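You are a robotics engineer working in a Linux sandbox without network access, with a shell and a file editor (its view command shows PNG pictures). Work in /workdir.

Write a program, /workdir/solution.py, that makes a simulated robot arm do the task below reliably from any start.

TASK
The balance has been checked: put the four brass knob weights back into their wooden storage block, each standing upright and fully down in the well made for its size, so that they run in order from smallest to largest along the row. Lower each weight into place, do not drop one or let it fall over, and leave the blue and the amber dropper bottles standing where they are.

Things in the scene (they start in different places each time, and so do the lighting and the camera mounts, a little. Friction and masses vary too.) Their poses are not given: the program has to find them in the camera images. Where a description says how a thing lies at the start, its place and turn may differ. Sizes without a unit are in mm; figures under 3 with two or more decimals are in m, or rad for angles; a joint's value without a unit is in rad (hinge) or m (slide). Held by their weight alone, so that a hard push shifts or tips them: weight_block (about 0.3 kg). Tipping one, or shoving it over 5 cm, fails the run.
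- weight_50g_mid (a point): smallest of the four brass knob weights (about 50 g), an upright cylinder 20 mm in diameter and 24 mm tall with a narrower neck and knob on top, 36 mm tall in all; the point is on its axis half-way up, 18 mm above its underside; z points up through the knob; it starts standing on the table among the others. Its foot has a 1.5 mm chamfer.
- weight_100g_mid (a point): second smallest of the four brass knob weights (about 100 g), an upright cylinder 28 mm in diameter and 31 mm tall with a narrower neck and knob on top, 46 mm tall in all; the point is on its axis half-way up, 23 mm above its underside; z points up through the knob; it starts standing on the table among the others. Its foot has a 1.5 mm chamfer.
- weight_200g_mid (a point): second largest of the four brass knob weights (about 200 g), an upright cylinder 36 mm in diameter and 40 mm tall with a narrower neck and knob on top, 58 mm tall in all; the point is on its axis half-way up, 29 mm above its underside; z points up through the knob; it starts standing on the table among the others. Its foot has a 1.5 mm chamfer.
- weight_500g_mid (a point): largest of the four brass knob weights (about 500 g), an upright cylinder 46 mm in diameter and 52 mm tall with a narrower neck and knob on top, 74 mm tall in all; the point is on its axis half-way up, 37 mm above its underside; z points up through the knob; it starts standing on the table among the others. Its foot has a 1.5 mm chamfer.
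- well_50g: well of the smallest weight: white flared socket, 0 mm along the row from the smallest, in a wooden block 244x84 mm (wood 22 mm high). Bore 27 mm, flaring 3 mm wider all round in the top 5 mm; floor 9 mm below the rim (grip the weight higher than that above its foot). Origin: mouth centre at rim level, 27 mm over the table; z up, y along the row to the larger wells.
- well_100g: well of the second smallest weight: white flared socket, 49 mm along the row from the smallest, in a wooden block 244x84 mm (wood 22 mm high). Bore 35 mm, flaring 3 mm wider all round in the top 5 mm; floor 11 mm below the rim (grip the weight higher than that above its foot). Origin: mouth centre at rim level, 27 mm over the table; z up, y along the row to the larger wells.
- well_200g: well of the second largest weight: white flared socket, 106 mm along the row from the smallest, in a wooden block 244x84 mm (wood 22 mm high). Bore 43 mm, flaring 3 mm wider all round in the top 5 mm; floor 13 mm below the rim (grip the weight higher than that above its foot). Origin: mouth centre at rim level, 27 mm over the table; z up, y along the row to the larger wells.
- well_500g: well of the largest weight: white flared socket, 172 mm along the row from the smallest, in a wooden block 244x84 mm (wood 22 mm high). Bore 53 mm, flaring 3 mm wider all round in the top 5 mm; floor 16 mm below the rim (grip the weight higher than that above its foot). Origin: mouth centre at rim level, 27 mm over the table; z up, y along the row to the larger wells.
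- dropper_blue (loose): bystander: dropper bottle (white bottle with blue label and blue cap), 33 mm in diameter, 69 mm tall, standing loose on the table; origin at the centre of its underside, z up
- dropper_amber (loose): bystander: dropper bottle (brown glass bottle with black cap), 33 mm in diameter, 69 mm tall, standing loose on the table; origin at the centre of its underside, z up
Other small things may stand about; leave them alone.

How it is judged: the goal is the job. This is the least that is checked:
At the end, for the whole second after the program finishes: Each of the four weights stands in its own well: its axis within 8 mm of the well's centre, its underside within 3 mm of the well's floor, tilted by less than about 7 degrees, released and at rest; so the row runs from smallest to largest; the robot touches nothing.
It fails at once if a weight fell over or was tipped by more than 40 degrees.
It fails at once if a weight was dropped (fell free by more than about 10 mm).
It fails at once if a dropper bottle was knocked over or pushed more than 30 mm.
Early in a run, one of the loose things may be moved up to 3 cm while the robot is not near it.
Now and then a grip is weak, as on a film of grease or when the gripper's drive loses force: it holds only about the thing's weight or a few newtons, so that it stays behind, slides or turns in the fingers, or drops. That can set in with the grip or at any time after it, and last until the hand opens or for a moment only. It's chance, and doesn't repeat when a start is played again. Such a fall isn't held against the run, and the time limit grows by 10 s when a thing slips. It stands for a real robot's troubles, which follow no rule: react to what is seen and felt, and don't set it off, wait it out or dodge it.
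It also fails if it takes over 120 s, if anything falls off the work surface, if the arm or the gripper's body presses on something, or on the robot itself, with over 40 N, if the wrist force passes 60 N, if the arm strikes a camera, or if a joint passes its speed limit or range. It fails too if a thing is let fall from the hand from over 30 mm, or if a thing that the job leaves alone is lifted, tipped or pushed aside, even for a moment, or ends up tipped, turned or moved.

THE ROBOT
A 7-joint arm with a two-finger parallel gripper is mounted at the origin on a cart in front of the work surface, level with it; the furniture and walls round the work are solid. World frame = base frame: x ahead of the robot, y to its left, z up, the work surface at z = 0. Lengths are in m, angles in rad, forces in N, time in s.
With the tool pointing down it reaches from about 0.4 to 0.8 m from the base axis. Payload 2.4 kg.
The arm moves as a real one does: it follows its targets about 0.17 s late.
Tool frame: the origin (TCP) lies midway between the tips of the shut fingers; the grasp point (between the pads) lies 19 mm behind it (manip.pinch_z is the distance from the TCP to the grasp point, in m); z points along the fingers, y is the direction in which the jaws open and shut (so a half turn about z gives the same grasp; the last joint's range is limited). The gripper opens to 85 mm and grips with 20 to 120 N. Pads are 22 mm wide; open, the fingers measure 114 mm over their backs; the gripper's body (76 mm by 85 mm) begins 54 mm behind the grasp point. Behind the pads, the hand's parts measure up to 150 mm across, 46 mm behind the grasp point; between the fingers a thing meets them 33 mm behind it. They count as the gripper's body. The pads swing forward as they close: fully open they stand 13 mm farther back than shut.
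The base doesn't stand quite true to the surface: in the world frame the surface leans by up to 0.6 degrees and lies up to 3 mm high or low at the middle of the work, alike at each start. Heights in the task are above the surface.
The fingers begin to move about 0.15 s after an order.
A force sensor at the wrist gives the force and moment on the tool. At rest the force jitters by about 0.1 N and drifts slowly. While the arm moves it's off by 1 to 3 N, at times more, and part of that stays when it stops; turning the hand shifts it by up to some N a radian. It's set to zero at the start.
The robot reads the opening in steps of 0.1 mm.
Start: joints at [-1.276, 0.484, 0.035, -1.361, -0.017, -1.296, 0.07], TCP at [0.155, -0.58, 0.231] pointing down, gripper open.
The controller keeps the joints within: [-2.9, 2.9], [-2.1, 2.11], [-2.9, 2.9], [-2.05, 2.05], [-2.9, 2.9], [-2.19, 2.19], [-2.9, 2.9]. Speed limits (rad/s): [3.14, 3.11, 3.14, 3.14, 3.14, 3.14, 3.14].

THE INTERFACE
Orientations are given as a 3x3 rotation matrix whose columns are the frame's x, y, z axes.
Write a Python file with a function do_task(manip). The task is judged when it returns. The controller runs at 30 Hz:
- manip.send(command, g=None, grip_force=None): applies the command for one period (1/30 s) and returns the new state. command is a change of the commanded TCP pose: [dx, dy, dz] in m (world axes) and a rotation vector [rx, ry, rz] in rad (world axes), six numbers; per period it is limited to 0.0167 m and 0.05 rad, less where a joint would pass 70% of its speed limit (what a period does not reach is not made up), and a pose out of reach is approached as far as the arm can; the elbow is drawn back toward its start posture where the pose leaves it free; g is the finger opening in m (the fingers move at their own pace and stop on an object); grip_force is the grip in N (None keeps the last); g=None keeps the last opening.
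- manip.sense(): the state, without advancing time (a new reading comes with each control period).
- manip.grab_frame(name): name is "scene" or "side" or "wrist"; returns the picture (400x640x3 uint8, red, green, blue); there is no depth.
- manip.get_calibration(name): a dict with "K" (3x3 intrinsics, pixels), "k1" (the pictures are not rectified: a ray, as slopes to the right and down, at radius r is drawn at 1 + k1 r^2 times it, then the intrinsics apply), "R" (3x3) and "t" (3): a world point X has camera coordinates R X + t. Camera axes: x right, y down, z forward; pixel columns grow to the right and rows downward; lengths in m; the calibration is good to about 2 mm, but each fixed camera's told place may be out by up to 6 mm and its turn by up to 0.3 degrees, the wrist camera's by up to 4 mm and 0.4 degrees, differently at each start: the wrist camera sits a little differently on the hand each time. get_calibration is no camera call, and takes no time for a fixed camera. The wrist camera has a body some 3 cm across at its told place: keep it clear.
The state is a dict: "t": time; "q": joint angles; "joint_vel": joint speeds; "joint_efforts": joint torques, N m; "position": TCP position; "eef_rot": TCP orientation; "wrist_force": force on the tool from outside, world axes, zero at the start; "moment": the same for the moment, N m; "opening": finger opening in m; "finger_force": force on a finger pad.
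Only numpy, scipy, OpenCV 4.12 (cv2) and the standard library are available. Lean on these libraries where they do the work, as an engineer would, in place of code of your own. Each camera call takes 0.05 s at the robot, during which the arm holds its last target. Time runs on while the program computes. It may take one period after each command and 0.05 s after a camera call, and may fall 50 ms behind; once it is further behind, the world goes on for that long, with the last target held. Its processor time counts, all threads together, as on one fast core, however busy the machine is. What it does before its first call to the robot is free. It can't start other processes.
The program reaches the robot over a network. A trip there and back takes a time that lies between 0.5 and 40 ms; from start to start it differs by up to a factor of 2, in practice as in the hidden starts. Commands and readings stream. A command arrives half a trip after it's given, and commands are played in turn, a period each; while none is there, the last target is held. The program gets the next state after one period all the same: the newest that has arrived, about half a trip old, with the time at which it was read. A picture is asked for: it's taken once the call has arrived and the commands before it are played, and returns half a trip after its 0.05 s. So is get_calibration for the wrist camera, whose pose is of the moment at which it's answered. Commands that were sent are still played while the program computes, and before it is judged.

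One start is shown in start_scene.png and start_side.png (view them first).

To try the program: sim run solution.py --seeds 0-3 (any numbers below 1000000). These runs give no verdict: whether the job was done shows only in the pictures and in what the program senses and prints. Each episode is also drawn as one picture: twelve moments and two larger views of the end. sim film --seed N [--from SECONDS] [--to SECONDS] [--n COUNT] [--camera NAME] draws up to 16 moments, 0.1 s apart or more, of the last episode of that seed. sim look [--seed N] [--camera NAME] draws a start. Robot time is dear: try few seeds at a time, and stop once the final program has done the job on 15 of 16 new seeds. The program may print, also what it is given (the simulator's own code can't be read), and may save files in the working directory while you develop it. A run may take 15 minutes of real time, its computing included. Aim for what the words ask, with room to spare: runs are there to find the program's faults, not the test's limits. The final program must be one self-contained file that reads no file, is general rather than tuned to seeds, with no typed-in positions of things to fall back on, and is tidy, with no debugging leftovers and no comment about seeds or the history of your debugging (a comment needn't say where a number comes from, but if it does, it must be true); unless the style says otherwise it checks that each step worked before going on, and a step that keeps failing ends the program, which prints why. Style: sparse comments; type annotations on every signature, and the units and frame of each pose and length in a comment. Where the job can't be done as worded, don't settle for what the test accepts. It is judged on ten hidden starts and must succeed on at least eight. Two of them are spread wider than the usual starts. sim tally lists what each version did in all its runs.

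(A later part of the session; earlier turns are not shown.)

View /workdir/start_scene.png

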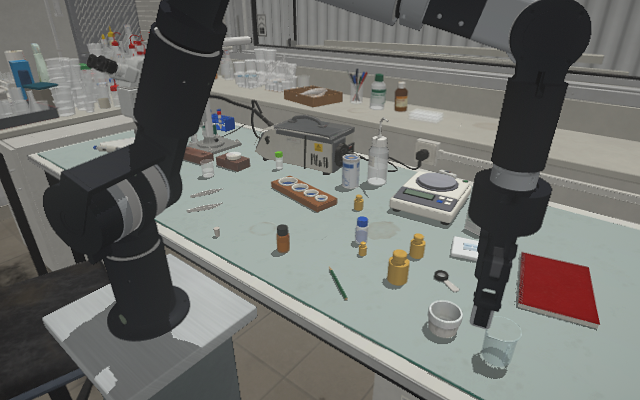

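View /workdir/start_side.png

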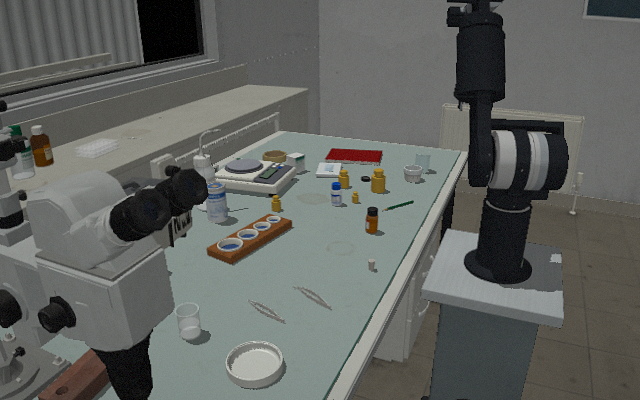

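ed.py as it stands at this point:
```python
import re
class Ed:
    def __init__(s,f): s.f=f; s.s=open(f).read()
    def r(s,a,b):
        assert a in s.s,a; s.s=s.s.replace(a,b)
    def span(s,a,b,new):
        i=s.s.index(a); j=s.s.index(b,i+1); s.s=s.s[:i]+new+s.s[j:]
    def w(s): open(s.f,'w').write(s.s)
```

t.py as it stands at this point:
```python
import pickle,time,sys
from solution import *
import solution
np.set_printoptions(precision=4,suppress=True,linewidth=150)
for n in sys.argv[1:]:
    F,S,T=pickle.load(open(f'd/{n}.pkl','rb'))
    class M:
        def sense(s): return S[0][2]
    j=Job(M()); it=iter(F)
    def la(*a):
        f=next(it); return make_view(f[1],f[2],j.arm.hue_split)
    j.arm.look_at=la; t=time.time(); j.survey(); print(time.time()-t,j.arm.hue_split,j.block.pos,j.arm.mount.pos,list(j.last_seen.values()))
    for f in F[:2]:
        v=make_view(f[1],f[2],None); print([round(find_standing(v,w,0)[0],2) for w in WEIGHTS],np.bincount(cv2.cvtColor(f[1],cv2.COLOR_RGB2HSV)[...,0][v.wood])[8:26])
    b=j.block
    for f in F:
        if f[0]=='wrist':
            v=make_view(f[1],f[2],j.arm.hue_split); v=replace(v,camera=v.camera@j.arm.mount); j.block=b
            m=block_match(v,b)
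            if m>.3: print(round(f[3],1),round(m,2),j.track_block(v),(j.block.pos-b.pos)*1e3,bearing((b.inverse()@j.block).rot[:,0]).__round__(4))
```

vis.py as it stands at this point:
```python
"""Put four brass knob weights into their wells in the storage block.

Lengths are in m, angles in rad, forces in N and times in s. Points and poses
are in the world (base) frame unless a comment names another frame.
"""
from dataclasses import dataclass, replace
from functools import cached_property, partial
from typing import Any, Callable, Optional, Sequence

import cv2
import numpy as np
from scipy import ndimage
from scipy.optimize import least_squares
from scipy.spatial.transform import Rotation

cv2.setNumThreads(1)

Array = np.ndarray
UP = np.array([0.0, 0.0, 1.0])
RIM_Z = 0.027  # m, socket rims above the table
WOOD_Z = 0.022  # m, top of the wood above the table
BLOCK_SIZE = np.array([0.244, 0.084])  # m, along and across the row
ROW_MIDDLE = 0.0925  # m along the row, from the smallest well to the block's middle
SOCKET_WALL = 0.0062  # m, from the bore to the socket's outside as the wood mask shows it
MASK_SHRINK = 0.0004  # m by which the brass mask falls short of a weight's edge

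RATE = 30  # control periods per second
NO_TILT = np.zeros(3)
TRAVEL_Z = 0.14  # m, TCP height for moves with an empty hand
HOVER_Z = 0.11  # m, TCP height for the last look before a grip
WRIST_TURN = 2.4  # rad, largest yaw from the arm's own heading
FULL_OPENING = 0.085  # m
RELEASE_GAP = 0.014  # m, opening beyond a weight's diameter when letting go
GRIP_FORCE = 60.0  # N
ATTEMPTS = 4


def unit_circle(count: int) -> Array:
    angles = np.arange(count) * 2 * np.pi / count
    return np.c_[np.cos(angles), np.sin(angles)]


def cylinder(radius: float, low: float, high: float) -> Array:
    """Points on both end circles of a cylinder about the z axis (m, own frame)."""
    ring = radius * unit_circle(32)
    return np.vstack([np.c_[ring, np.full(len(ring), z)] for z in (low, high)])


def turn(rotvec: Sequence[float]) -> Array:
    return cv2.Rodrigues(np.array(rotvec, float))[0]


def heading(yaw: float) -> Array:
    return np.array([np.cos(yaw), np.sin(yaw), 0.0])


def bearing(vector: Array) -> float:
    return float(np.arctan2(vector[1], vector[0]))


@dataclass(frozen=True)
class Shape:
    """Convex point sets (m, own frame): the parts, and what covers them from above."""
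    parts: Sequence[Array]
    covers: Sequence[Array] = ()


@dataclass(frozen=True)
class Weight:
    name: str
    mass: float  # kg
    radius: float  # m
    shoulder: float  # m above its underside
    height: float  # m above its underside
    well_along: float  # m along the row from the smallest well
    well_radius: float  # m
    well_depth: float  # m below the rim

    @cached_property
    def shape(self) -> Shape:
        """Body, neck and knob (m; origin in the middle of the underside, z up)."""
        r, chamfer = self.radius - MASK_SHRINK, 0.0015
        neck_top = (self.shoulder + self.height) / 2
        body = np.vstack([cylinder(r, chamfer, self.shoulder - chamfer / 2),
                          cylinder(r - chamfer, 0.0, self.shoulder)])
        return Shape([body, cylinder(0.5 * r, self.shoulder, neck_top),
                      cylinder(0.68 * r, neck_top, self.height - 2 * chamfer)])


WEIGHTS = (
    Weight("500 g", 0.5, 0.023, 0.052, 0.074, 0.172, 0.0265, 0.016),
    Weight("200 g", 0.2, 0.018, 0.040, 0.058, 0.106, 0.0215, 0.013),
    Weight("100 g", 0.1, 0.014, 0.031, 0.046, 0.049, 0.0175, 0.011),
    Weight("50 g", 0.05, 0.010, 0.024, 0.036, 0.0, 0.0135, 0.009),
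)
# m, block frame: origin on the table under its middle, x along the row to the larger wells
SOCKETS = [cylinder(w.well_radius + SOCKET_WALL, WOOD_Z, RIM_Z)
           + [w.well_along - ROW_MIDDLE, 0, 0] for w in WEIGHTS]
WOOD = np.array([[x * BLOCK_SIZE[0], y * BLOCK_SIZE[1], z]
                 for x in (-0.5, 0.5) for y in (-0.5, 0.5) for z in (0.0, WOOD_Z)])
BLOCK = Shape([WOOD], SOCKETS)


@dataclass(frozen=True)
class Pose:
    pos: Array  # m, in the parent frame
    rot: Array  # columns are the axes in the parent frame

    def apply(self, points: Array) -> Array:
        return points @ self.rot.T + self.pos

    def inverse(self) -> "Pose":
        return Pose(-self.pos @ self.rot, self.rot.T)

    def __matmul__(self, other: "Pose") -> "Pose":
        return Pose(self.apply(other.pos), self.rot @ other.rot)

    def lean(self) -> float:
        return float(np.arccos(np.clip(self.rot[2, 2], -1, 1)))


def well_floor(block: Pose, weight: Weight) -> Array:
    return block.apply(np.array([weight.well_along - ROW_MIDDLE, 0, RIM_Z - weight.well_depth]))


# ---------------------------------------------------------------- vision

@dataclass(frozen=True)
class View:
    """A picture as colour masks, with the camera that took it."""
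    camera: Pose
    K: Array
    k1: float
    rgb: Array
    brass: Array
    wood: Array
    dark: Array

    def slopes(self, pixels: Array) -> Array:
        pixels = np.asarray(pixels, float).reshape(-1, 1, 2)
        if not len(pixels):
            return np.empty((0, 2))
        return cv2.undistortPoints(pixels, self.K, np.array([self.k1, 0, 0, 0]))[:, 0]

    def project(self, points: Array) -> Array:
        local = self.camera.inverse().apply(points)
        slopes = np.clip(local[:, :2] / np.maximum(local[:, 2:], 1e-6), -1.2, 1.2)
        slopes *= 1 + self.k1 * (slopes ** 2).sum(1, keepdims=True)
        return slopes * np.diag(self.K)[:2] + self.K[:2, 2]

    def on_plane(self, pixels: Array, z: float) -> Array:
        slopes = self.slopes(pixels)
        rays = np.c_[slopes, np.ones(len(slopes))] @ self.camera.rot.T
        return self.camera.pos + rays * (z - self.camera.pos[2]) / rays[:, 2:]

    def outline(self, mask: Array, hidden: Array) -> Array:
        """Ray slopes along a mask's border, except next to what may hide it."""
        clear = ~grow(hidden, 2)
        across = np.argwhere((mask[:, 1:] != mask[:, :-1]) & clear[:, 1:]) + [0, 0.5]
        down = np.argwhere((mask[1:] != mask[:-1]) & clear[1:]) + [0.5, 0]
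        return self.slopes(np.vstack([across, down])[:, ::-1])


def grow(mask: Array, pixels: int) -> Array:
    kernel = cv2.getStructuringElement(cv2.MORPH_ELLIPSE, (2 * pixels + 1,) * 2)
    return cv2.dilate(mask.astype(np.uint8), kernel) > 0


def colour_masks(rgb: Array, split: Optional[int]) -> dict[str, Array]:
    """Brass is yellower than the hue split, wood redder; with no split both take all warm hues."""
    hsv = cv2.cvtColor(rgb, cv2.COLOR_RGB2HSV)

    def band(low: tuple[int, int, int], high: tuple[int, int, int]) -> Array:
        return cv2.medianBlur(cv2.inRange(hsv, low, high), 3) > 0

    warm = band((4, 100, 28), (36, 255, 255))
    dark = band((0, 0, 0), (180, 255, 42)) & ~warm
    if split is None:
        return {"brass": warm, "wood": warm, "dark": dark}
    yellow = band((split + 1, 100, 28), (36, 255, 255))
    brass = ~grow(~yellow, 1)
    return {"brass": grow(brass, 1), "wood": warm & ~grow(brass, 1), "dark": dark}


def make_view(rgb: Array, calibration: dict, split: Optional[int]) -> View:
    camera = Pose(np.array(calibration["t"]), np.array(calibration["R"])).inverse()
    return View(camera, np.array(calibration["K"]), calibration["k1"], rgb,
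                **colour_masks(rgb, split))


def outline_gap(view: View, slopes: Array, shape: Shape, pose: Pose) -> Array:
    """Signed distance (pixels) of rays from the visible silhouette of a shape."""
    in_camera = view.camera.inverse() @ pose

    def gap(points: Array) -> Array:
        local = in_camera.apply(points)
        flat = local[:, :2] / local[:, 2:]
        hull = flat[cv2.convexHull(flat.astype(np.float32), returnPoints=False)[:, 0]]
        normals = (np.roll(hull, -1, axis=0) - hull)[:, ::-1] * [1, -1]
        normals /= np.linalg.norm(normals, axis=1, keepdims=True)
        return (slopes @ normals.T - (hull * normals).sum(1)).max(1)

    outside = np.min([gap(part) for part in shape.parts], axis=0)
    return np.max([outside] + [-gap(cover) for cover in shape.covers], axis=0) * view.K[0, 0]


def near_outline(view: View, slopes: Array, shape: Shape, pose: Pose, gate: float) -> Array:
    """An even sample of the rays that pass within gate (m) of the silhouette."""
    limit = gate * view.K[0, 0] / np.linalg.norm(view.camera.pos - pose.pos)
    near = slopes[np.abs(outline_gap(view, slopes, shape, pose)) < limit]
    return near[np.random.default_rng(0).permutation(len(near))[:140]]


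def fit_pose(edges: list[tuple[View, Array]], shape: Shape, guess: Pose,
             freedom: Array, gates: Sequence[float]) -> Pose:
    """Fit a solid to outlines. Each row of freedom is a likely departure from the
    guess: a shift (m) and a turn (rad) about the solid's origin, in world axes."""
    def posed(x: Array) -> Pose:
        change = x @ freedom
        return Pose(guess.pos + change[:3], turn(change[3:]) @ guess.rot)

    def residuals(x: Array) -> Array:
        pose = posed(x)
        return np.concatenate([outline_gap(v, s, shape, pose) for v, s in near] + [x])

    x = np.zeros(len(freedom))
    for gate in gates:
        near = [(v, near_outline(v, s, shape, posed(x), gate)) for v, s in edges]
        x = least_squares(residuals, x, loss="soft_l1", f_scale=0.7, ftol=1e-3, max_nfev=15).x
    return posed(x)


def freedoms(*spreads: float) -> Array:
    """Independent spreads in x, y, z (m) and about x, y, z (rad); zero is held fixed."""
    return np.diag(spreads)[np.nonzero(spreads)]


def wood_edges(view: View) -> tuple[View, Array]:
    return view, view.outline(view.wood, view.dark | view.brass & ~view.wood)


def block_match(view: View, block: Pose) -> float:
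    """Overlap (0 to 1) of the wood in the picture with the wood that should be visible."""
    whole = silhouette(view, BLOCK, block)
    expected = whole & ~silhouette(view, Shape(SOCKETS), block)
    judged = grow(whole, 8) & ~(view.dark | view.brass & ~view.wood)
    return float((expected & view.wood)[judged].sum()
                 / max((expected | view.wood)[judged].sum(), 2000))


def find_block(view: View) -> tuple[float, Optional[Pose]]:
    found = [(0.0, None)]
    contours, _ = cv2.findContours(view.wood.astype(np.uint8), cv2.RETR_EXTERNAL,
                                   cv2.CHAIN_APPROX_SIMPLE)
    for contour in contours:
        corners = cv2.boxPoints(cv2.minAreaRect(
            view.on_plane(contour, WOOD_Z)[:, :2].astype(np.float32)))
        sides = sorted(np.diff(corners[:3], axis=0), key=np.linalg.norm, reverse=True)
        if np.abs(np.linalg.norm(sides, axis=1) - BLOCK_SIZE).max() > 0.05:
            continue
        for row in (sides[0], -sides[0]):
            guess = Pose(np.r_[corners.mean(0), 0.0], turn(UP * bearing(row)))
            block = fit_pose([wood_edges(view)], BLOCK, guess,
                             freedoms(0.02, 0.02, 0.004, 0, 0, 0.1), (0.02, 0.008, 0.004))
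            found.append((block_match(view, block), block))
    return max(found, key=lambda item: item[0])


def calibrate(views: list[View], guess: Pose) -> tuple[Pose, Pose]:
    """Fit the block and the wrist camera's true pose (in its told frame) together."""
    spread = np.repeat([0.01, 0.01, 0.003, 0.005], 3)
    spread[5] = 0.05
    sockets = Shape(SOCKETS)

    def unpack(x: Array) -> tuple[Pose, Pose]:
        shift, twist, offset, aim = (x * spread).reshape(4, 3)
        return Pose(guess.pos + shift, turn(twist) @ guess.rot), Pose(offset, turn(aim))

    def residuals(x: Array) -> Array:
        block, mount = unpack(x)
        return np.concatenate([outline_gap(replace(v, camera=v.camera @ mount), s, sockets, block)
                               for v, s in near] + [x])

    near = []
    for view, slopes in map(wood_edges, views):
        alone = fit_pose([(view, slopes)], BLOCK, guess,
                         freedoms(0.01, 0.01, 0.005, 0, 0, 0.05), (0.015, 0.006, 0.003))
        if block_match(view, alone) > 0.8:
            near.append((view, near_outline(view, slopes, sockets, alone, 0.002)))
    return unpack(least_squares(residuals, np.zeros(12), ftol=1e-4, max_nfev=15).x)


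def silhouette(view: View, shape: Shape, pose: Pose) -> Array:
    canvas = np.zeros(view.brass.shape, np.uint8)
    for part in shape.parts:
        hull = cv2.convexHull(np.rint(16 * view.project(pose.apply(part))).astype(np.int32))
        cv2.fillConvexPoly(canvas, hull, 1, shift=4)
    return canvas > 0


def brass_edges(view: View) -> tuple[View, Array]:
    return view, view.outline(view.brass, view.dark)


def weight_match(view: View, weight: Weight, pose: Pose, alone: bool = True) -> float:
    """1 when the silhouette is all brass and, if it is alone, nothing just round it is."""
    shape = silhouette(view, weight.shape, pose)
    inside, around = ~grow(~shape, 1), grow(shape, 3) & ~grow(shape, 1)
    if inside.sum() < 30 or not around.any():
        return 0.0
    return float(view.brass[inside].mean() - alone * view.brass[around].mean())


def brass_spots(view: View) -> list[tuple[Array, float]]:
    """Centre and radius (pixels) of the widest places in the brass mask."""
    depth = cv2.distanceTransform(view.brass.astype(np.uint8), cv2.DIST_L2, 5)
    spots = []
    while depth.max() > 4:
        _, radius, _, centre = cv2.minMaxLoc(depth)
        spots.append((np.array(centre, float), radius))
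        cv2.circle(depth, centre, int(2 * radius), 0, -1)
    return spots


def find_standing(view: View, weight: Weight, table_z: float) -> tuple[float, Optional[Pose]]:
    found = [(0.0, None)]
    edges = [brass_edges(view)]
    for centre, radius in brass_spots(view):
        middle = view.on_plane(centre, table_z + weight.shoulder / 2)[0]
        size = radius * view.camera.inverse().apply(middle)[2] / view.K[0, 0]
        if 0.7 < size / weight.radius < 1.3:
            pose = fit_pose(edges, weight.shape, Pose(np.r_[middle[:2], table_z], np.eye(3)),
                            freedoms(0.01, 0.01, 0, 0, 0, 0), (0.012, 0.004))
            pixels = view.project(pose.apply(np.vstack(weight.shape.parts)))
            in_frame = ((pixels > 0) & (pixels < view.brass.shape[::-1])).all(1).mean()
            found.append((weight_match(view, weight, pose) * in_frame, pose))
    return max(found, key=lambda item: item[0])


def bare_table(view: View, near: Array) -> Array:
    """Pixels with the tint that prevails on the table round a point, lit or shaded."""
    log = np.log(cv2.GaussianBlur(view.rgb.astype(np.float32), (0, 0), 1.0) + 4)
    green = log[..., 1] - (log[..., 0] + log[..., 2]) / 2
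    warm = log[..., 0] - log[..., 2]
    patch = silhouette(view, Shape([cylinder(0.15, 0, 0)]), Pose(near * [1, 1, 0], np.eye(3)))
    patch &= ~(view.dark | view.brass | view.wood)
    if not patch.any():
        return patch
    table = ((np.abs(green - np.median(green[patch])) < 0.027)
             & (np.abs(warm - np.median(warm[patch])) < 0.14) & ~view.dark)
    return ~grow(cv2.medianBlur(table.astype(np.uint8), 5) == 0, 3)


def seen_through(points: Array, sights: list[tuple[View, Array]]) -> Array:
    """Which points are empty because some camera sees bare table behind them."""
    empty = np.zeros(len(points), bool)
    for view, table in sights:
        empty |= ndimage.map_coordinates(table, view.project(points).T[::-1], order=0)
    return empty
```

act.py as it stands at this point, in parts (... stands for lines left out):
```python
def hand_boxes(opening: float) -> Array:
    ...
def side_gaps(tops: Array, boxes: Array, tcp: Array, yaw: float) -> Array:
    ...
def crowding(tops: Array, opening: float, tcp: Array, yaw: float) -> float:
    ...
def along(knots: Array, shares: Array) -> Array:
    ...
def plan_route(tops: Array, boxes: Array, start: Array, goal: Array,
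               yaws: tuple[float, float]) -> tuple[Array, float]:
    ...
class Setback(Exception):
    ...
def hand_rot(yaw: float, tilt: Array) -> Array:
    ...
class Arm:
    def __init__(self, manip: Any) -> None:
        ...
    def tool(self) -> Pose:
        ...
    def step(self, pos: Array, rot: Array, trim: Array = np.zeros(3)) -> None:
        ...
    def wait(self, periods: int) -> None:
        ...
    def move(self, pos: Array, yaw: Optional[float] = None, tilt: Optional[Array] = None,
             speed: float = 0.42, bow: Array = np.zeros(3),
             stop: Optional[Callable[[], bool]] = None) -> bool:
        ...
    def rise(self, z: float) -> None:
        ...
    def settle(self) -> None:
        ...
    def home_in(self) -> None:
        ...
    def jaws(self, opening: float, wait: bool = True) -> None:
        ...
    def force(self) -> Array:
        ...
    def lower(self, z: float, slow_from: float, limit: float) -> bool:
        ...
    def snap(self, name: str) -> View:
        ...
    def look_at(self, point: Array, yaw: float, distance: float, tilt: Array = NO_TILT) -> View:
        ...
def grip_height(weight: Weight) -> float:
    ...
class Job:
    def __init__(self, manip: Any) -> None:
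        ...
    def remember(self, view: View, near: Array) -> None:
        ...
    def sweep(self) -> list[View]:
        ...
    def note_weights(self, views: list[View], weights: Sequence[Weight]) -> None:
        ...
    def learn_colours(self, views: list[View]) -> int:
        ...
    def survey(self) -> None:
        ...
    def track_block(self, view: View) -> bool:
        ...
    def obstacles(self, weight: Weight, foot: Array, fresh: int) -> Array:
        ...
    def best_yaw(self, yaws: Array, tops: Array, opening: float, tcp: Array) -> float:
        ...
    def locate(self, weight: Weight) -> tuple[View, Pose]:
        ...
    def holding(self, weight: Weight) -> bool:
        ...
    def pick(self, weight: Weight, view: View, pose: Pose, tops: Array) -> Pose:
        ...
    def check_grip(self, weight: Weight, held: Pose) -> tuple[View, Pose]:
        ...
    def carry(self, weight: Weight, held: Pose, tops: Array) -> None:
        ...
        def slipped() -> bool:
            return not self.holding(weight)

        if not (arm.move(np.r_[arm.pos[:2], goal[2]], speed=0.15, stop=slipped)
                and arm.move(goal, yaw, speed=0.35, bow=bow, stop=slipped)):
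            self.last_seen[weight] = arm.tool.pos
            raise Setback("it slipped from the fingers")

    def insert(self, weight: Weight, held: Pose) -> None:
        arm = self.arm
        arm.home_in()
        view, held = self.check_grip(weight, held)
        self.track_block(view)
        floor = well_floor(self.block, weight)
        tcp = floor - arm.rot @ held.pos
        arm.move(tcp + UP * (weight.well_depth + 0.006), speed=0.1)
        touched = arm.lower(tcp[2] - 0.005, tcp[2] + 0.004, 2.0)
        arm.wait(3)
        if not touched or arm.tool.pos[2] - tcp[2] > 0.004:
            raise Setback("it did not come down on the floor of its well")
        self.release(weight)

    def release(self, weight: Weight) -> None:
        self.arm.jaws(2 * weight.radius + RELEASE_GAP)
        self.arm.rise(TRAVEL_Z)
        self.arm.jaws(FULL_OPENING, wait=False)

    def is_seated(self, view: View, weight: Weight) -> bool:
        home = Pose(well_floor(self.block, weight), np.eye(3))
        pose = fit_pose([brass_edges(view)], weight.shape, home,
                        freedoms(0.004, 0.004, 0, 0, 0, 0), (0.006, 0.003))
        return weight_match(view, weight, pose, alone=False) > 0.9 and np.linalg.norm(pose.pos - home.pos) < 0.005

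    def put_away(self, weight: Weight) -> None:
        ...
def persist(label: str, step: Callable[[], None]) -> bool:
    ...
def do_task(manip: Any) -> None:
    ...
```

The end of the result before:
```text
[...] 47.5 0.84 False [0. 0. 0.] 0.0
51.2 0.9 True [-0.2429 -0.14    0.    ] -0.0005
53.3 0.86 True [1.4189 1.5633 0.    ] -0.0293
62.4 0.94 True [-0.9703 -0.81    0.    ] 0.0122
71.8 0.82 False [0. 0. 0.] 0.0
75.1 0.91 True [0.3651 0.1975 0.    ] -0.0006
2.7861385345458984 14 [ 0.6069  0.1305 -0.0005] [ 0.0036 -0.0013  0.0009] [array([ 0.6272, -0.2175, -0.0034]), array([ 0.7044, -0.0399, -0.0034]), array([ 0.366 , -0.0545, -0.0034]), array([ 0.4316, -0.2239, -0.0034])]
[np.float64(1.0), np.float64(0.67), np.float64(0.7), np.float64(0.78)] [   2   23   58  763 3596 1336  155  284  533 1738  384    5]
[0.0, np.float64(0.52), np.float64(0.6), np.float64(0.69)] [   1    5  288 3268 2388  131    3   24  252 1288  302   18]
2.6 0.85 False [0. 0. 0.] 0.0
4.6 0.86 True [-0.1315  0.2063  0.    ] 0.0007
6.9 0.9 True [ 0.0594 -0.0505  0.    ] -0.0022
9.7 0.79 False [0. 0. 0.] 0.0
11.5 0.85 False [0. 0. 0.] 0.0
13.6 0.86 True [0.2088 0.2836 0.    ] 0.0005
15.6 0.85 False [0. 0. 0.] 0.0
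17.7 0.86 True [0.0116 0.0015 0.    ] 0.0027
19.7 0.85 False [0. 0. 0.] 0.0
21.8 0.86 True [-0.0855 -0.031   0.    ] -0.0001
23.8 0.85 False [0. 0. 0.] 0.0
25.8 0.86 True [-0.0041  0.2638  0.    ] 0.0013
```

```bash
cd /workdir; python3 - <<'E'
from ed import Ed
e=Ed('vis.py')
e.r('(4, 100, 28)','(4, 72, 28)'); e.r('(split + 1, 100, 28)','(split + 1, 72, 28)')
e.r('freedoms(0.02, 0.02, 0.004, 0, 0, 0.1)','freedoms(0.02, 0.02, 0, 0, 0, 0.1)')
e.r('''    judged = grow(whole, 8) & ~(view.dark | view.brass & ~view.wood)''','''    border = grow(expected, 1) & grow(~expected, 1)
    judged = grow(whole, 8) & ~border & ~grow(view.dark | view.brass & ~view.wood, 4)''')
e.w()
E
sh mk.sh; cat >> t.py <<'E'
    for f in F[:4]:
        v=make_view(f[1],f[2],None); v=replace(v,camera=v.camera@j.arm.mount)
        for sh in (Shape([WOOD]),Shape(SOCKETS)):
            g=outline_gap(*wood_edges(v),sh,b); g=g[abs(g)<2.5]; print(g.mean().round(2),g.std().round(2),end=' | ')
        for w in WEIGHTS:
            s,p=find_standing(v,w,b.pos[2])
            if s>.9: g=outline_gap(*brass_edges(v),w.shape,p); g=g[abs(g)<2.5]; print(g.mean().round(2),g.std().round(2),end=' ; ')
        print()
E
OMP_NUM_THREADS=1 python3 t.py rbe03 rf9a0
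```

```text
3.5030319690704346 16 [ 0.5564  0.2159 -0.0022] [ 0.0007 -0.0033  0.0004] [array([ 0.484 , -0.1963,  0.    ]), array([ 0.5608, -0.3545,  0.    ]), array([ 0.5494, -0.2111,  0.    ]), array([ 0.686 , -0.1198,  0.    ])]
[np.float64(1.0), np.float64(1.0), np.float64(1.0), np.float64(1.0)] [  11   17   47   90  165  977 3138  638  497  256  306 1635  682  102   18    3    1    0]
[np.float64(1.0), np.float64(0.61), np.float64(0.73), np.float64(1.0)] [ 341  205   66   53   99 1108 4049  656  202  181  421 1161  720  180   49   14    5    1]
2.6 0.94 True [-0.165   0.3918  0.    ] -0.007
4.6 0.98 True [0.2869 0.0122 0.    ] -0.0002
6.9 0.96 True [0.0739 0.1302 0.    ] -0.0
9.7 0.98 True [-0.0321 -0.0562  0.    ] -0.0008
12.1 0.94 True [0.2122 2.3995 0.    ] 0.0026
18.9 0.92 True [-1.2089  0.1725  0.    ] 0.0029
22.5 0.97 True [-0.5818  0.1461  0.    ] 0.0
32.6 0.92 True [-0.768  -0.0364  0.    ] -0.0005
36.2 0.97 True [-0.4325  0.0402  0.    ] -0.0
47.5 0.93 True [-0.6579 -0.156   0.    ] 0.0004
51.2 0.97 True [-0.2579 -0.0894  0.    ] 0.0015
53.3 0.95 True [-0.799   0.5306  0.    ] -0.0033
62.4 0.97 True [-0.7576  0.0693  0.    ] 0.0033
71.8 0.91 True [ 0.4725 -0.6625  0.    ] -0.0014
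75.1 0.97 True [ 0.7317 -0.0392  0.    ] 0.0012
-0.99 0.33 | -0.06 0.35 | 0.16 0.29 ; 0.08 0.25 ; 0.18 0.31 ; 0.22 0.28 ; 
-0.5 0.47 | 0.0 0.3 | 0.15 0.27 ; 0.24 0.24 ; 
-0.79 0.51 | -0.09 0.31 | -0.07 0.5 ; 0.18 0.44 ; 
-0.65 0.43 | -0.01 0.37 | 
2.4209847450256348 14 [ 0.6075  0.1304 -0.0016] [ 0.0031 -0.0017  0.0007] [array([ 0.6276, -0.2173,  0.    ]), array([ 0.701 , -0.0501,  0.    ]), array([ 0.5145, -0.3351,  0.    ]), array([ 0.4331, -0.224 ,  0.    ])]
[np.float64(1.0), np.float64(1.0), np.float64(0.85), np.float64(1.0)] [   2   24   62  797 3665 1411  226  337  660 1911  508   45    6    1    1    0    0    0]
[np.float64(1.0), np.float64(0.68), np.float64(0.59), np.float64(0.84)] [ 596  375  426 3369 2533  219   73  173  679 1825  697  196   56    7    2    3    0    0]
2.6 0.95 True [0.0124 0.137  0.    ] 0.0042
4.6 0.96 True [-0.0478  0.1631  0.    ] -0.0036
6.9 0.98 True [-0.0113  0.0659  0.    ] -0.0001
9.7 0.96 True [-0.0384  0.027   0.    ] 0.001
11.5 0.96 True [-0.0752 -0.4352  0.    ] 0.0026
13.6 0.96 True [0.0276 0.1622 0.    ] 0.0015
15.6 0.96 True [ 0.0426 -0.2259  0.    ] 0.0033
17.7 0.96 True [0.0965 0.06   0.    ] -0.0004
19.7 0.96 True [-0.0446 -0.4036  0.    ] 0.0031
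21.8 0.96 True [0.1664 0.1693 0.    ] 0.0017
23.8 0.96 True [-0.1949 -0.3963  0.    ] 0.0035
25.8 0.96 True [-0.0581  0.0972  0.    ] 0.002
-1.05 0.33 | -0.22 0.29 | 0.15 0.31 ; 0.05 0.3 ; -0.04 0.27 ; 
-0.83 0.28 | -0.02 0.28 | -0.06 0.33 ; 
-0.72 0.66 | -0.14 0.35 | -0.14 0.41 ; 
-1.14 0.47 | -0.05 0.31 |
```

```bash
cd /workdir; python3 - <<'E'
from ed import Ed
e=Ed('vis.py')
e.r("MASK_SHRINK = 0.0004  # m by which the brass mask falls short of a weight's edge","MASK_SHRINK = 0.0003  # m by which a colour mask falls short of a thing's edge")
e.span('WOOD = np','BLOCK = ','''WOOD = np.array([[*(BLOCK_SIZE / 2 - 2 * MASK_SHRINK) * [x, y], z]
                 for x in (-1, 1) for y in (-1, 1) for z in (0.0, WOOD_Z)])
''')
e.w()
e=Ed('act.py')
e.span('    def insert','    def release','''    def insert(self, weight: Weight, held: Pose) -> None:
        arm = self.arm
        hover = arm.pos[2]
        for attempt in range(3):
            arm.rise(hover + 0.03 * attempt)
            arm.home_in()
            view, held = self.check_grip(weight, held)
            if not self.track_block(view):
                continue
            floor = well_floor(self.block, weight)
            tcp = floor - arm.rot @ held.pos
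            arm.move(tcp + UP * (weight.well_depth + 0.006), speed=0.1)
            touched = arm.lower(tcp[2] - 0.005, tcp[2] + 0.003, 2.0)
            arm.wait(3)
            if not touched or arm.tool.pos[2] - tcp[2] > 0.003:
                _, held = self.check_grip(weight, held)
            if (arm.tool @ held).pos[2] - floor[2] < 0.004:
                return self.release(weight)
        raise RuntimeError("it did not come down on the floor of its well")

''')
e.w()
E
sh mk.sh; rm d/r*.txt; sim run dev.py --seeds 1; sim run dev.py --seeds 3-9; tail -n 60 $(ls -tr d/*.txt) | cut -c1-150 | grep -v -e plan_route
```

```text
seed 1: stopped at 71.02 s: the force at the wrist passed 60 N (71.02 s, 1.63 s of it while the program computed)
  peaks (forces smoothed over 0.04 s; joint_speed as a share of its limit): {'wrist_N': 60.42, 'joint_speed': 0.36}
  printed:
    d/rf9a0
seed 1 drawn, picture: /workdir/pics/film_8_1.png
1 run
seed 3: ran (61.68 s, 1.52 s of it while the program computed)
  peaks (forces smoothed over 0.04 s; joint_speed as a share of its limit): {'wrist_N': 17.67, 'joint_speed': 0.48}
  printed:
    All four weights stand in their wells.
    d/rd8f4
seed 4: ran (66.37 s, 1.92 s of it while the program computed)
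  peaks (forces smoothed over 0.04 s; joint_speed as a share of its limit): {'wrist_N': 15.95, 'joint_speed': 0.37}
  printed:
    All four weights stand in their wells.
    d/r228f
seed 5: ran (65.28 s, 1.9 s of it while the program computed)
  peaks (forces smoothed over 0.04 s; joint_speed as a share of its limit): {'wrist_N': 19.77, 'joint_speed': 0.36}
  printed:
    All four weights stand in their wells.
    d/r74c2
seed 6: ran (69.33 s, 2.02 s of it while the program computed)
  peaks (forces smoothed over 0.04 s; joint_speed as a share of its limit): {'wrist_N': 18.24, 'joint_speed': 0.39}
  printed:
    All four weights stand in their wells.
    d/refac
seed 7: ran (61.63 s, 1.8 s of it while the program computed)
  peaks (forces smoothed over 0.04 s; joint_speed as a share of its limit): {'wrist_N': 20.45, 'joint_speed': 0.37}
  printed:
    All four weights stand in their wells.
    d/r1e71
seed 8: ran (66.04 s, 1.19 s of it while the program computed)
  peaks (forces smoothed over 0.04 s; joint_speed as a share of its limit): {'wrist_N': 18.9, 'joint_speed': 0.38}
  printed:
    All four weights stand in their wells.
    d/rf548
seed 9: ran (80.68 s, 1.53 s of it while the program computed)
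  peaks (forces smoothed over 0.04 s; joint_speed as a share of its limit): {'wrist_N': 18.03, 'joint_speed': 0.43}
  printed:
    500 g weight: it is not standing where it was last seen
    100 g weight: it slipped from the fingers
    50 g weight: two pictures of it disagree
    All four weights stand in their wells.
    d/r8583
seed 3 drawn, picture: /workdir/pics/film_15_3.png
seed 4 drawn, picture: /workdir/pics/film_15_4.png
seed 5 drawn, picture: /workdir/pics/film_15_5.png
seed 6 drawn, picture: /workdir/pics/film_15_6.png
seed 7 drawn, picture: /workdir/pics/film_15_7.png
seed 8 drawn, picture: /workdir/pics/film_15_8.png
seed 9 drawn, picture: /workdir/pics/film_15_9.png
7 run
==> d/rf9a0.txt <==
   4.6 learn_colours 14 [('500 g', array([ 0.6276, -0.2172])), ('200 g', array([ 0.7009, -0.0501])), ('100 g', array([ 0.5145, -0.335 ])), ('50 g', ar
  10.2 calibrate block [ 0.6074  0.1304 -0.0016] [-0.0014  0.0056] -1.89 mount [ 0.003  -0.0016  0.0006] [[ 0.0008 -0.0021  0.0177]]
  12.5 locate 500 g [ 0.6281 -0.221  -0.0016] lean 0.00
  12.5 best_yaw -0.68 crowd 0.00
  15.9 lower False above goal 0.4
  16.3 pick held [-0.0006  0.      0.0282] at [ 0.6281 -0.2213  0.0004] open 0.0442
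  16.3 best_yaw 1.25 crowd 0.22
  19.8 check_grip held [0.0003 0.     0.0273] lean 0.008 match 1.00
  19.8 track_block [ 0.6073  0.1301 -0.0016] sup 0.98
  21.6 lower True above goal 7.4
  25.4 locate 200 g [ 0.7045 -0.0566 -0.0016] lean 0.00
  25.4 best_yaw 0.03 crowd 0.01
  29.1 lower False above goal 0.9
  29.5 pick held [-0.0004 -0.      0.0173] at [ 0.7047 -0.0562  0.0007] open 0.0340
  29.5 best_yaw 1.25 crowd 50.86
  33.0 check_grip held [-0.0001 -0.      0.0179] lean 0.002 match 1.00
  33.0 track_block [ 0.6075  0.1301 -0.0016] sup 0.98
  35.3 lower True above goal 7.0
  39.3 locate 100 g [ 0.513  -0.3373 -0.0016] lean 0.00
  39.3 best_yaw -0.48 crowd 0.00
  43.0 lower False above goal 1.1
  43.4 pick held [-0.0002 -0.      0.0149] at [ 0.5136 -0.337   0.0028] open 0.0255
  43.4 best_yaw 1.25 crowd 50.64
  48.0 check_grip held [ 0.0011 -0.      0.0155] lean -0.125 match 0.77
  48.0 track_block [ 0.6075  0.1302 -0.0016] sup 0.95
  50.1 lower True above goal 6.9
  54.6 locate 50 g [ 0.4253 -0.2441 -0.0016] lean 0.00
  54.6 best_yaw -0.38 crowd 0.00
  58.4 lower False above goal 1.0
  58.8 pick held [-0.0004  0.0003  0.0132] at [ 0.4261 -0.2435  0.003 ] open 0.0168
  58.8 best_yaw 1.25 crowd 46.80
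  63.2 check_grip held [0.0041 0.0003 0.0074] lean -0.209 match 0.74
  63.2 track_block [ 0.6072  0.1297 -0.0016] sup 0.94
  64.6 lower True above goal 14.8
  64.7 check_grip held [0.0012 0.0003 0.0113] lean -0.015 match 0.87
  66.3 check_grip held [0.0057 0.0003 0.0091] lean -0.486 match 0.71
  66.3 track_block [ 0.6068  0.1285 -0.0016] sup 0.93
  68.0 lower True above goal 15.2
  68.1 check_grip held [0.0062 0.0003 0.008 ] lean -0.524 match 0.71
  69.3 check_grip held [ 0.0299  0.0003 -0.0221] lean -0.825 match 0.54
  69.3 track_block [ 0.6063  0.1276 -0.0016] sup 0.91

==> d/rd8f4.txt <==
   4.6 learn_colours 16 [('500 g', array([ 0.5484, -0.0908])), ('200 g', array([ 0.624 , -0.2489])), ('100 g', array([ 0.4485, -0.0198])), ('50 g', ar
  10.2 calibrate block [ 0.5788  0.2203 -0.0019] [ 0.004  -0.0023] 2.09 mount [ 0.0003 -0.0005  0.003 ] [[ 0.0012 -0.0015  0.0161]]
  12.5 locate 500 g [ 0.5453 -0.0899 -0.0019] lean 0.00
  12.5 best_yaw -0.53 crowd 0.00
  15.9 lower False above goal 0.5
  16.3 pick held [-0.0006  0.0001  0.0283] at [ 0.5454 -0.0902  0.    ] open 0.0443
  16.3 best_yaw -1.05 crowd 0.00
  19.4 check_grip held [-0.0004  0.0001  0.0291] lean -0.011 match 0.95
  19.4 track_block [ 0.5782  0.2203 -0.0019] sup 0.98
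  21.3 lower True above goal 5.2
  25.4 locate 200 g [ 0.6227 -0.2497 -0.0019] lean 0.00
  25.4 best_yaw -1.05 crowd 0.00
  28.8 lower False above goal 0.3
  29.1 pick held [-0.0006  0.0003  0.0171] at [ 0.6228 -0.25   -0.0004] open 0.0342
  29.1 best_yaw -1.05 crowd 51.45
  32.6 check_grip held [0.0019 0.0003 0.014 ] lean -0.095 match 0.72
  32.6 track_block [ 0.5783  0.2204 -0.0019] sup 0.97
  34.3 lower True above goal 8.9
  34.4 check_grip held [0.0007 0.0003 0.0165] lean -0.048 match 0.77
  37.4 locate 100 g [ 0.4473 -0.0171 -0.0019] lean 0.00
  37.4 best_yaw -0.04 crowd 0.00
  41.2 lower False above goal 1.3
  41.6 pick held [-0.0001 -0.0001  0.0155] at [ 0.4476 -0.0176 -0.0002] open 0.0257
  41.6 best_yaw -1.05 crowd 49.67
  44.3 check_grip held [ 0.003  -0.0001  0.011 ] lean -0.131 match 0.71
  44.3 track_block [ 0.5786  0.2201 -0.0019] sup 0.96
  45.8 lower True above goal 9.8
  45.9 check_grip held [ 0.0009 -0.0001  0.0176] lean -0.210 match 0.82
  50.2 locate 50 g [ 0.4706 -0.1968 -0.0019] lean 0.00
  50.2 best_yaw -0.45 crowd 0.00
  53.4 lower False above goal 0.5
  53.9 pick held [-0.0001 -0.0002  0.0128] at [ 0.471  -0.1975  0.0013] open 0.0170
  53.9 best_yaw -1.06 crowd 46.76
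  56.9 check_grip held [ 0.0001 -0.0002  0.0126] lean -0.009 match 0.73
  56.9 track_block [ 0.578   0.2204 -0.0019] sup 0.96
  58.5 lower True above goal 6.7

==> d/r74c2.txt <==
   4.6 learn_colours 16 [('500 g', array([ 0.5345, -0.2852])), ('200 g', array([ 0.433 , -0.1237])), ('100 g', array([ 0.6259, -0.1799])), ('50 g', ar
  10.3 calibrate block [ 0.6118  0.1891 -0.0037] [0.0067 0.0121] 0.23 mount [-0.0005  0.0007  0.0013] [[-0.003  -0.0035  0.0122]]
  13.1 locate 500 g [ 0.5305 -0.2832 -0.0037] lean 0.00
  13.1 best_yaw -1.80 crowd 0.06
  17.1 lower False above goal 0.8
  17.6 pick held [-0.0001  0.      0.0277] at [ 0.5303 -0.2834 -0.0017] open 0.0444
  17.6 best_yaw 0.23 crowd 0.00
  22.9 check_grip held [0.0012 0.     0.0272] lean -0.016 match 0.99
  22.9 track_block [ 0.6118  0.189  -0.0037] sup 1.00
  25.0 lower True above goal 5.9
  28.4 locate 200 g [ 0.4313 -0.1206 -0.0037] lean 0.00
  28.4 best_yaw -0.27 crowd 0.00
  31.5 lower False above goal 0.3
  31.9 pick held [-0.0005  0.0001  0.0169] at [ 0.4316 -0.1205 -0.0022] open 0.0344
  31.9 best_yaw 0.23 crowd 51.09
  34.6 check_grip held [0.0003 0.0001 0.0162] lean -0.021 match 0.99
  34.6 track_block [ 0.6122  0.1892 -0.0037] sup 0.97
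  36.5 lower True above goal 5.1
  40.2 locate 100 g [ 0.6427 -0.1932 -0.0037] lean 0.00
  40.2 best_yaw 0.23 crowd 3.27
  43.1 lower False above goal -0.7
  43.5 pick held [-0.0006 -0.0003  0.014 ] at [ 0.6428 -0.193  -0.0031] open 0.0259
  43.5 best_yaw 0.23 crowd 49.41
  46.2 check_grip held [-0.0005 -0.0003  0.0138] lean -0.014 match 0.88
  46.2 track_block [ 0.6123  0.1886 -0.0037] sup 0.97
  48.4 lower True above goal 5.2
  52.4 locate 50 g [ 0.6483 -0.2978 -0.0037] lean 0.00
  52.4 best_yaw -0.07 crowd 2.08
  55.8 lower False above goal 1.1
  56.2 pick held [-0.0004 -0.0002  0.0137] at [ 0.6484 -0.2978 -0.002 ] open 0.0172
  56.2 best_yaw 0.23 crowd 46.86
  60.3 check_grip held [-0.0001 -0.0002  0.014 ] lean -0.013 match 0.98
  60.3 track_block [ 0.6122  0.189  -0.0037] sup 0.97
  62.2 lower True above goal 5.4

==> d/r228f.txt <==
   4.6 learn_colours 15 [('500 g', array([ 0.6077, -0.2946])), ('200 g', array([ 0.4247, -0.3425])), ('100 g', array([ 0.5287, -0.1969])), ('50 g', ar
  10.4 calibrate block [ 0.5603  0.1623 -0.0037] [0.0024 0.0002] -1.06 mount [ 0.0009 -0.0002 -0.0001] [[ 0.0006 -0.0038  0.0184]]
  13.1 locate 500 g [ 0.6051 -0.2958 -0.0037] lean 0.00
  13.1 best_yaw -0.62 crowd 0.00
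  16.6 lower False above goal 0.9
  17.0 pick held [-0.0006  0.0002  0.0287] at [ 0.605  -0.2959 -0.0026] open 0.0443
  17.0 best_yaw -1.06 crowd 0.00
  20.1 check_grip held [0.0001 0.0002 0.0282] lean -0.007 match 0.99
  20.1 track_block [ 0.5599  0.1616 -0.0037] sup 0.99
  22.4 lower True above goal 5.8
  26.3 locate 200 g [ 0.4136 -0.342  -0.0037] lean 0.00
  26.3 best_yaw -0.76 crowd 0.00
  29.2 lower False above goal -0.5
  29.6 pick held [-0.0006  0.0002  0.0161] at [ 0.4138 -0.3421 -0.0021] open 0.0344
  29.6 best_yaw -1.06 crowd 51.38
  33.0 check_grip held [0.0003 0.0002 0.015 ] lean -0.025 match 1.00
  33.0 track_block [ 0.5601  0.1617 -0.0037] sup 0.96
  35.0 lower True above goal 5.4
  38.6 locate 100 g [ 0.5278 -0.1967 -0.0037] lean 0.00
  38.6 best_yaw -1.86 crowd 0.34
  42.4 lower False above goal 1.1
  42.8 pick held [-0.0001  0.0003  0.0152] at [ 0.5275 -0.1965 -0.003 ] open 0.0259
  42.8 best_yaw -1.06 crowd 49.18
  46.9 check_grip held [0.0009 0.0003 0.0149] lean -0.040 match 1.00
  46.9 track_block [ 0.5599  0.1612 -0.0037] sup 0.96
  48.9 lower True above goal 4.8
  52.6 locate 50 g [ 0.6242 -0.1644 -0.0037] lean 0.00
  52.6 best_yaw 0.04 crowd 0.01
  56.7 lower False above goal 1.0
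  57.1 pick held [0.0002 0.     0.0131] at [ 0.6241 -0.1642 -0.004 ] open 0.0173
  57.1 best_yaw -1.06 crowd 46.81
  61.4 check_grip held [0.0009 0.     0.0131] lean -0.034 match 0.99
  61.4 track_block [ 0.5599  0.1614 -0.0037] sup 0.94
  63.3 lower True above goal 4.4

==> d/refac.txt <==
   4.6 learn_colours 17 [('500 g', array([ 0.5271, -0.0344])), ('200 g', array([ 0.5179, -0.36  ])), ('100 g', array([ 0.6471, -0.3175])), ('50 g', ar
  10.4 calibrate block [ 0.5291  0.1521 -0.0014] [-0.0019  0.0115] 0.78 mount [-0.0004 -0.0008  0.0037] [[ 0.0025 -0.0029  0.0168]]
  12.5 locate 500 g [ 0.5315 -0.0344 -0.0014] lean 0.00
  12.5 best_yaw -0.62 crowd 0.00
  15.8 lower False above goal 0.5
  16.2 pick held [-0.0003  0.0004  0.0282] at [ 0.5314 -0.0347 -0.0002] open 0.0443
  16.2 best_yaw 0.78 crowd 0.00
  19.4 check_grip held [0.0001 0.0004 0.028 ] lean -0.007 match 1.00
  19.4 track_block [ 0.5289  0.1515 -0.0014] sup 0.99
  21.2 lower True above goal 6.1
  26.0 locate 200 g [ 0.5162 -0.3573 -0.0014] lean 0.00
  26.0 best_yaw 0.19 crowd 0.02
  29.4 lower False above goal 1.5
  29.8 pick held [-0.0003 -0.0004  0.0181] at [ 0.5164 -0.3574  0.0006] open 0.0342
  29.8 best_yaw 0.79 crowd 51.92
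  33.5 check_grip held [-0.0003 -0.0004  0.0188] lean -0.022 match 0.91
  33.5 track_block [ 0.5289  0.1516 -0.0014] sup 0.97
  35.4 lower True above goal 5.0
  39.4 locate 100 g [ 0.645  -0.3179 -0.0014] lean 0.00
  39.4 best_yaw -2.86 crowd 0.14
  45.1 lower False above goal 1.1
  45.5 pick held [-0.     -0.0001  0.0146] at [ 0.6451 -0.3173  0.0006] open 0.0256
  45.5 best_yaw 0.78 crowd 49.70
  50.3 check_grip held [ 0.0003 -0.0001  0.0147] lean -0.017 match 0.98
  50.3 track_block [ 0.529   0.1517 -0.0014] sup 0.96
  52.0 lower True above goal 6.3
  56.2 locate 50 g [ 0.5761 -0.1924 -0.0014] lean 0.00
  56.2 best_yaw -0.20 crowd 4.69
  60.0 lower False above goal 1.1
  60.5 pick held [-0.0004 -0.0001  0.0132] at [ 0.5763 -0.1922  0.0007] open 0.0169
  60.5 best_yaw 0.78 crowd 47.36
  64.1 check_grip held [-0.0001 -0.0001  0.0138] lean -0.017 match 0.95
  64.1 track_block [ 0.5292  0.1517 -0.0014] sup 0.99
  66.2 lower True above goal 6.0

==> d/r1e71.txt <==
   4.6 learn_colours 16 [('500 g', array([ 0.6317, -0.0249])), ('200 g', array([ 0.5959, -0.3507])), ('100 g', array([ 0.3573, -0.3056])), ('50 g', ar
  10.5 calibrate block [ 0.5798  0.2418 -0.0026] [0.0075 0.0053] -0.15 mount [ 0.0021 -0.0014  0.0023] [[ 0.0017 -0.006   0.0189]]
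  12.5 locate 500 g [ 0.6593 -0.0191 -0.0026] lean 0.00
  12.5 best_yaw -0.20 crowd 0.00
  15.5 lower False above goal -0.7
  15.9 pick held [-0.0007 -0.0004  0.0272] at [ 0.6594 -0.0191 -0.0028] open 0.0444
  15.9 best_yaw -0.15 crowd 0.00
  18.6 check_grip held [-0.0002 -0.0004  0.026 ] lean -0.009 match 0.99
  18.6 track_block [ 0.5796  0.2416 -0.0026] sup 0.99
  20.5 lower True above goal 6.1
  24.7 locate 200 g [ 0.5937 -0.3513 -0.0026] lean 0.00
  24.7 best_yaw -1.15 crowd 0.02
  28.7 lower False above goal 0.8
  29.1 pick held [-0.0004  0.0001  0.017 ] at [ 0.5938 -0.3515 -0.0004] open 0.0342
  29.1 best_yaw -0.15 crowd 51.66
  32.8 check_grip held [0.0007 0.0001 0.017 ] lean -0.022 match 1.00
  32.8 track_block [ 0.5798  0.2415 -0.0026] sup 0.97
  34.7 lower True above goal 5.9
  39.1 locate 100 g [ 0.3526 -0.2981 -0.0026] lean 0.00
  39.1 best_yaw -0.65 crowd 0.00
  42.6 lower False above goal 1.6
  43.0 pick held [-0.0005  0.      0.0161] at [ 0.3532 -0.2985  0.0024] open 0.0256
  43.0 best_yaw -0.15 crowd 49.67
  46.4 check_grip held [0.0007 0.     0.014 ] lean 0.025 match 0.97
  46.4 track_block [ 0.5801  0.2419 -0.0026] sup 0.96
  47.9 lower True above goal 9.1
  48.0 check_grip held [0.0004 0.     0.0143] lean 0.029 match 0.99
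  51.0 locate 50 g [ 0.4461 -0.0088 -0.0026] lean 0.00
  51.0 best_yaw -0.15 crowd 0.00
  53.9 lower False above goal -0.2
  54.3 pick held [-0.0004  0.0001  0.0122] at [ 0.4464 -0.0088 -0.002 ] open 0.0174
  54.3 best_yaw -0.15 crowd 46.70
  56.8 check_grip held [0.0005 0.0001 0.0111] lean -0.037 match 0.98
  56.8 track_block [ 0.5799  0.2413 -0.0026] sup 0.93
  58.5 lower True above goal 5.2

==> d/rf548.txt <==
   4.6 learn_colours 15 [('500 g', array([ 0.5334, -0.2206])), ('200 g', array([ 0.5804, -0.3335])), ('100 g', array([ 0.456 , -0.1271])), ('50 g', ar
  10.1 calibrate block [ 0.5607  0.2095 -0.003 ] [0.0027 0.0125] -2.90 mount [ 0.0021 -0.0024  0.0022] [[ 0.0004 -0.0057  0.0108]]
  12.7 locate 500 g [ 0.5347 -0.2205 -0.003 ] lean 0.00
  12.7 best_yaw -1.14 crowd 0.01
  16.3 lower False above goal 0.8
  16.7 pick held [-0.0004  0.0001  0.0281] at [ 0.5347 -0.221  -0.0004] open 0.0443
  16.7 best_yaw 0.24 crowd 0.00
  21.5 check_grip held [0.0005 0.0001 0.0274] lean -0.002 match 1.00
  21.5 track_block [ 0.5608  0.2094 -0.003 ] sup 0.99
  23.3 lower True above goal 7.3
  28.0 locate 200 g [ 0.5799 -0.3332 -0.003 ] lean 0.00
  28.0 best_yaw -0.66 crowd 0.00
  31.8 lower False above goal 0.8
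  32.2 pick held [-0.0004 -0.      0.0169] at [ 0.5801 -0.3334 -0.0006] open 0.0342
  32.2 best_yaw 0.24 crowd 50.94
  36.3 check_grip held [ 0.001  -0.      0.0159] lean -0.055 match 0.74
  36.3 track_block [ 0.5607  0.2094 -0.003 ] sup 0.98
  38.0 lower True above goal 7.3
  41.3 locate 100 g [ 0.4553 -0.1243 -0.003 ] lean 0.00
  41.3 best_yaw -0.26 crowd 0.00
  44.4 lower False above goal 0.5
  44.8 pick held [-0.0005  0.0001  0.0149] at [ 0.4559 -0.1241 -0.0003] open 0.0257
  44.8 best_yaw 0.24 crowd 50.22
  48.0 check_grip held [0.0019 0.0001 0.011 ] lean -0.102 match 0.73
  48.0 track_block [ 0.5604  0.2094 -0.003 ] sup 0.97
  49.4 lower True above goal 9.9
  49.5 check_grip held [0.0001 0.0001 0.0141] lean -0.034 match 0.83
  53.5 locate 50 g [ 0.4497 -0.2345 -0.003 ] lean 0.00
  53.5 best_yaw -0.46 crowd 0.00
  57.2 lower False above goal 1.0
  57.7 pick held [-0.0004  0.0002  0.0133] at [ 0.4499 -0.2347  0.0004] open 0.0170
  57.7 best_yaw 0.24 crowd 46.71
  61.2 check_grip held [0.0005 0.0002 0.0131] lean -0.038 match 0.73
  61.2 track_block [ 0.5604  0.209  -0.003 ] sup 0.96
  63.0 lower True above goal 6.3

==> d/r8583.txt <==
   4.6 learn_colours 15 [('500 g', array([ 0.4802, -0.2278])), ('200 g', array([ 0.4861, -0.2224])), ('100 g', array([ 0.519 , -0.0674])), ('50 g', ar
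  10.2 calibrate block [0.5148 0.0801 0.0022] [ 0.0065 -0.002 ] -2.96 mount [ 0.0001  0.001  -0.0003] [[-0.004  -0.0063  0.0084]]
  18.1 locate 500 g [ 0.4901 -0.1455  0.0022] lean 0.00
  18.1 best_yaw -1.10 crowd 0.00
  22.2 lower False above goal 0.9
  22.6 pick held [-0.0001  0.0006  0.0285] at [ 0.4902 -0.1444  0.0019] open 0.0442
  22.6 best_yaw 0.18 crowd 0.00
  25.8 check_grip held [0.0007 0.0006 0.0269] lean -0.013 match 0.94
  25.8 track_block [0.5141 0.0797 0.0022] sup 0.98
  27.7 lower True above goal 5.8
  31.3 locate 200 g [ 0.4836 -0.2192  0.0022] lean 0.00
  31.3 best_yaw 0.18 crowd 0.00
  34.7 lower False above goal 1.1
  35.1 pick held [-0.0005 -0.0001  0.0178] at [ 0.4836 -0.2196  0.0025] open 0.0340
  35.1 best_yaw 0.18 crowd 1.94
  38.2 check_grip held [ 0.0024 -0.0001  0.0154] lean -0.180 match 0.67
  38.2 track_block [0.5141 0.0794 0.0022] sup 0.96
  40.4 lower True above goal 6.8
  43.6 locate 100 g [ 0.519  -0.0653  0.0022] lean 0.00
  43.6 best_yaw -0.12 crowd 0.00
  47.0 lower False above goal 0.7
  47.4 pick held [-0.0004  0.0003  0.0151] at [ 0.5186 -0.0654  0.0029] open 0.0255
  47.4 best_yaw 0.18 crowd 0.02
  50.0 locate 100 g [ 0.5181 -0.0651  0.0022] lean 0.00
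  50.0 best_yaw -0.12 crowd 0.00
  52.8 lower False above goal -0.2
  53.2 pick held [-0.0005  0.      0.0142] at [ 0.5175 -0.0653 -0.0005] open 0.0257
  53.2 best_yaw 0.18 crowd 0.02
  56.2 check_grip held [0.0016 0.     0.0157] lean -0.192 match 0.66
  56.2 track_block [0.5141 0.0789 0.0022] sup 0.91
  58.1 lower True above goal 5.0
  61.8 locate 50 g [ 0.5641 -0.2436  0.0022] lean 0.00
  61.8 best_yaw -1.42 crowd 0.03
  67.1 locate 50 g [ 0.5652 -0.2409  0.0022] lean 0.00
  67.1 best_yaw -1.41 crowd 0.03
  70.5 lower False above goal 1.1
  71.0 pick held [-0.0004  0.0003  0.0136] at [ 0.5647 -0.2406  0.0002] open 0.0169
  71.0 best_yaw 0.18 crowd 0.20
  75.0 check_grip held [-0.0012  0.0003  0.0152] lean 0.036 match 0.69
  75.0 track_block [0.5132 0.0787 0.0022] sup 0.90
  77.3 lower True above goal 0.9
```

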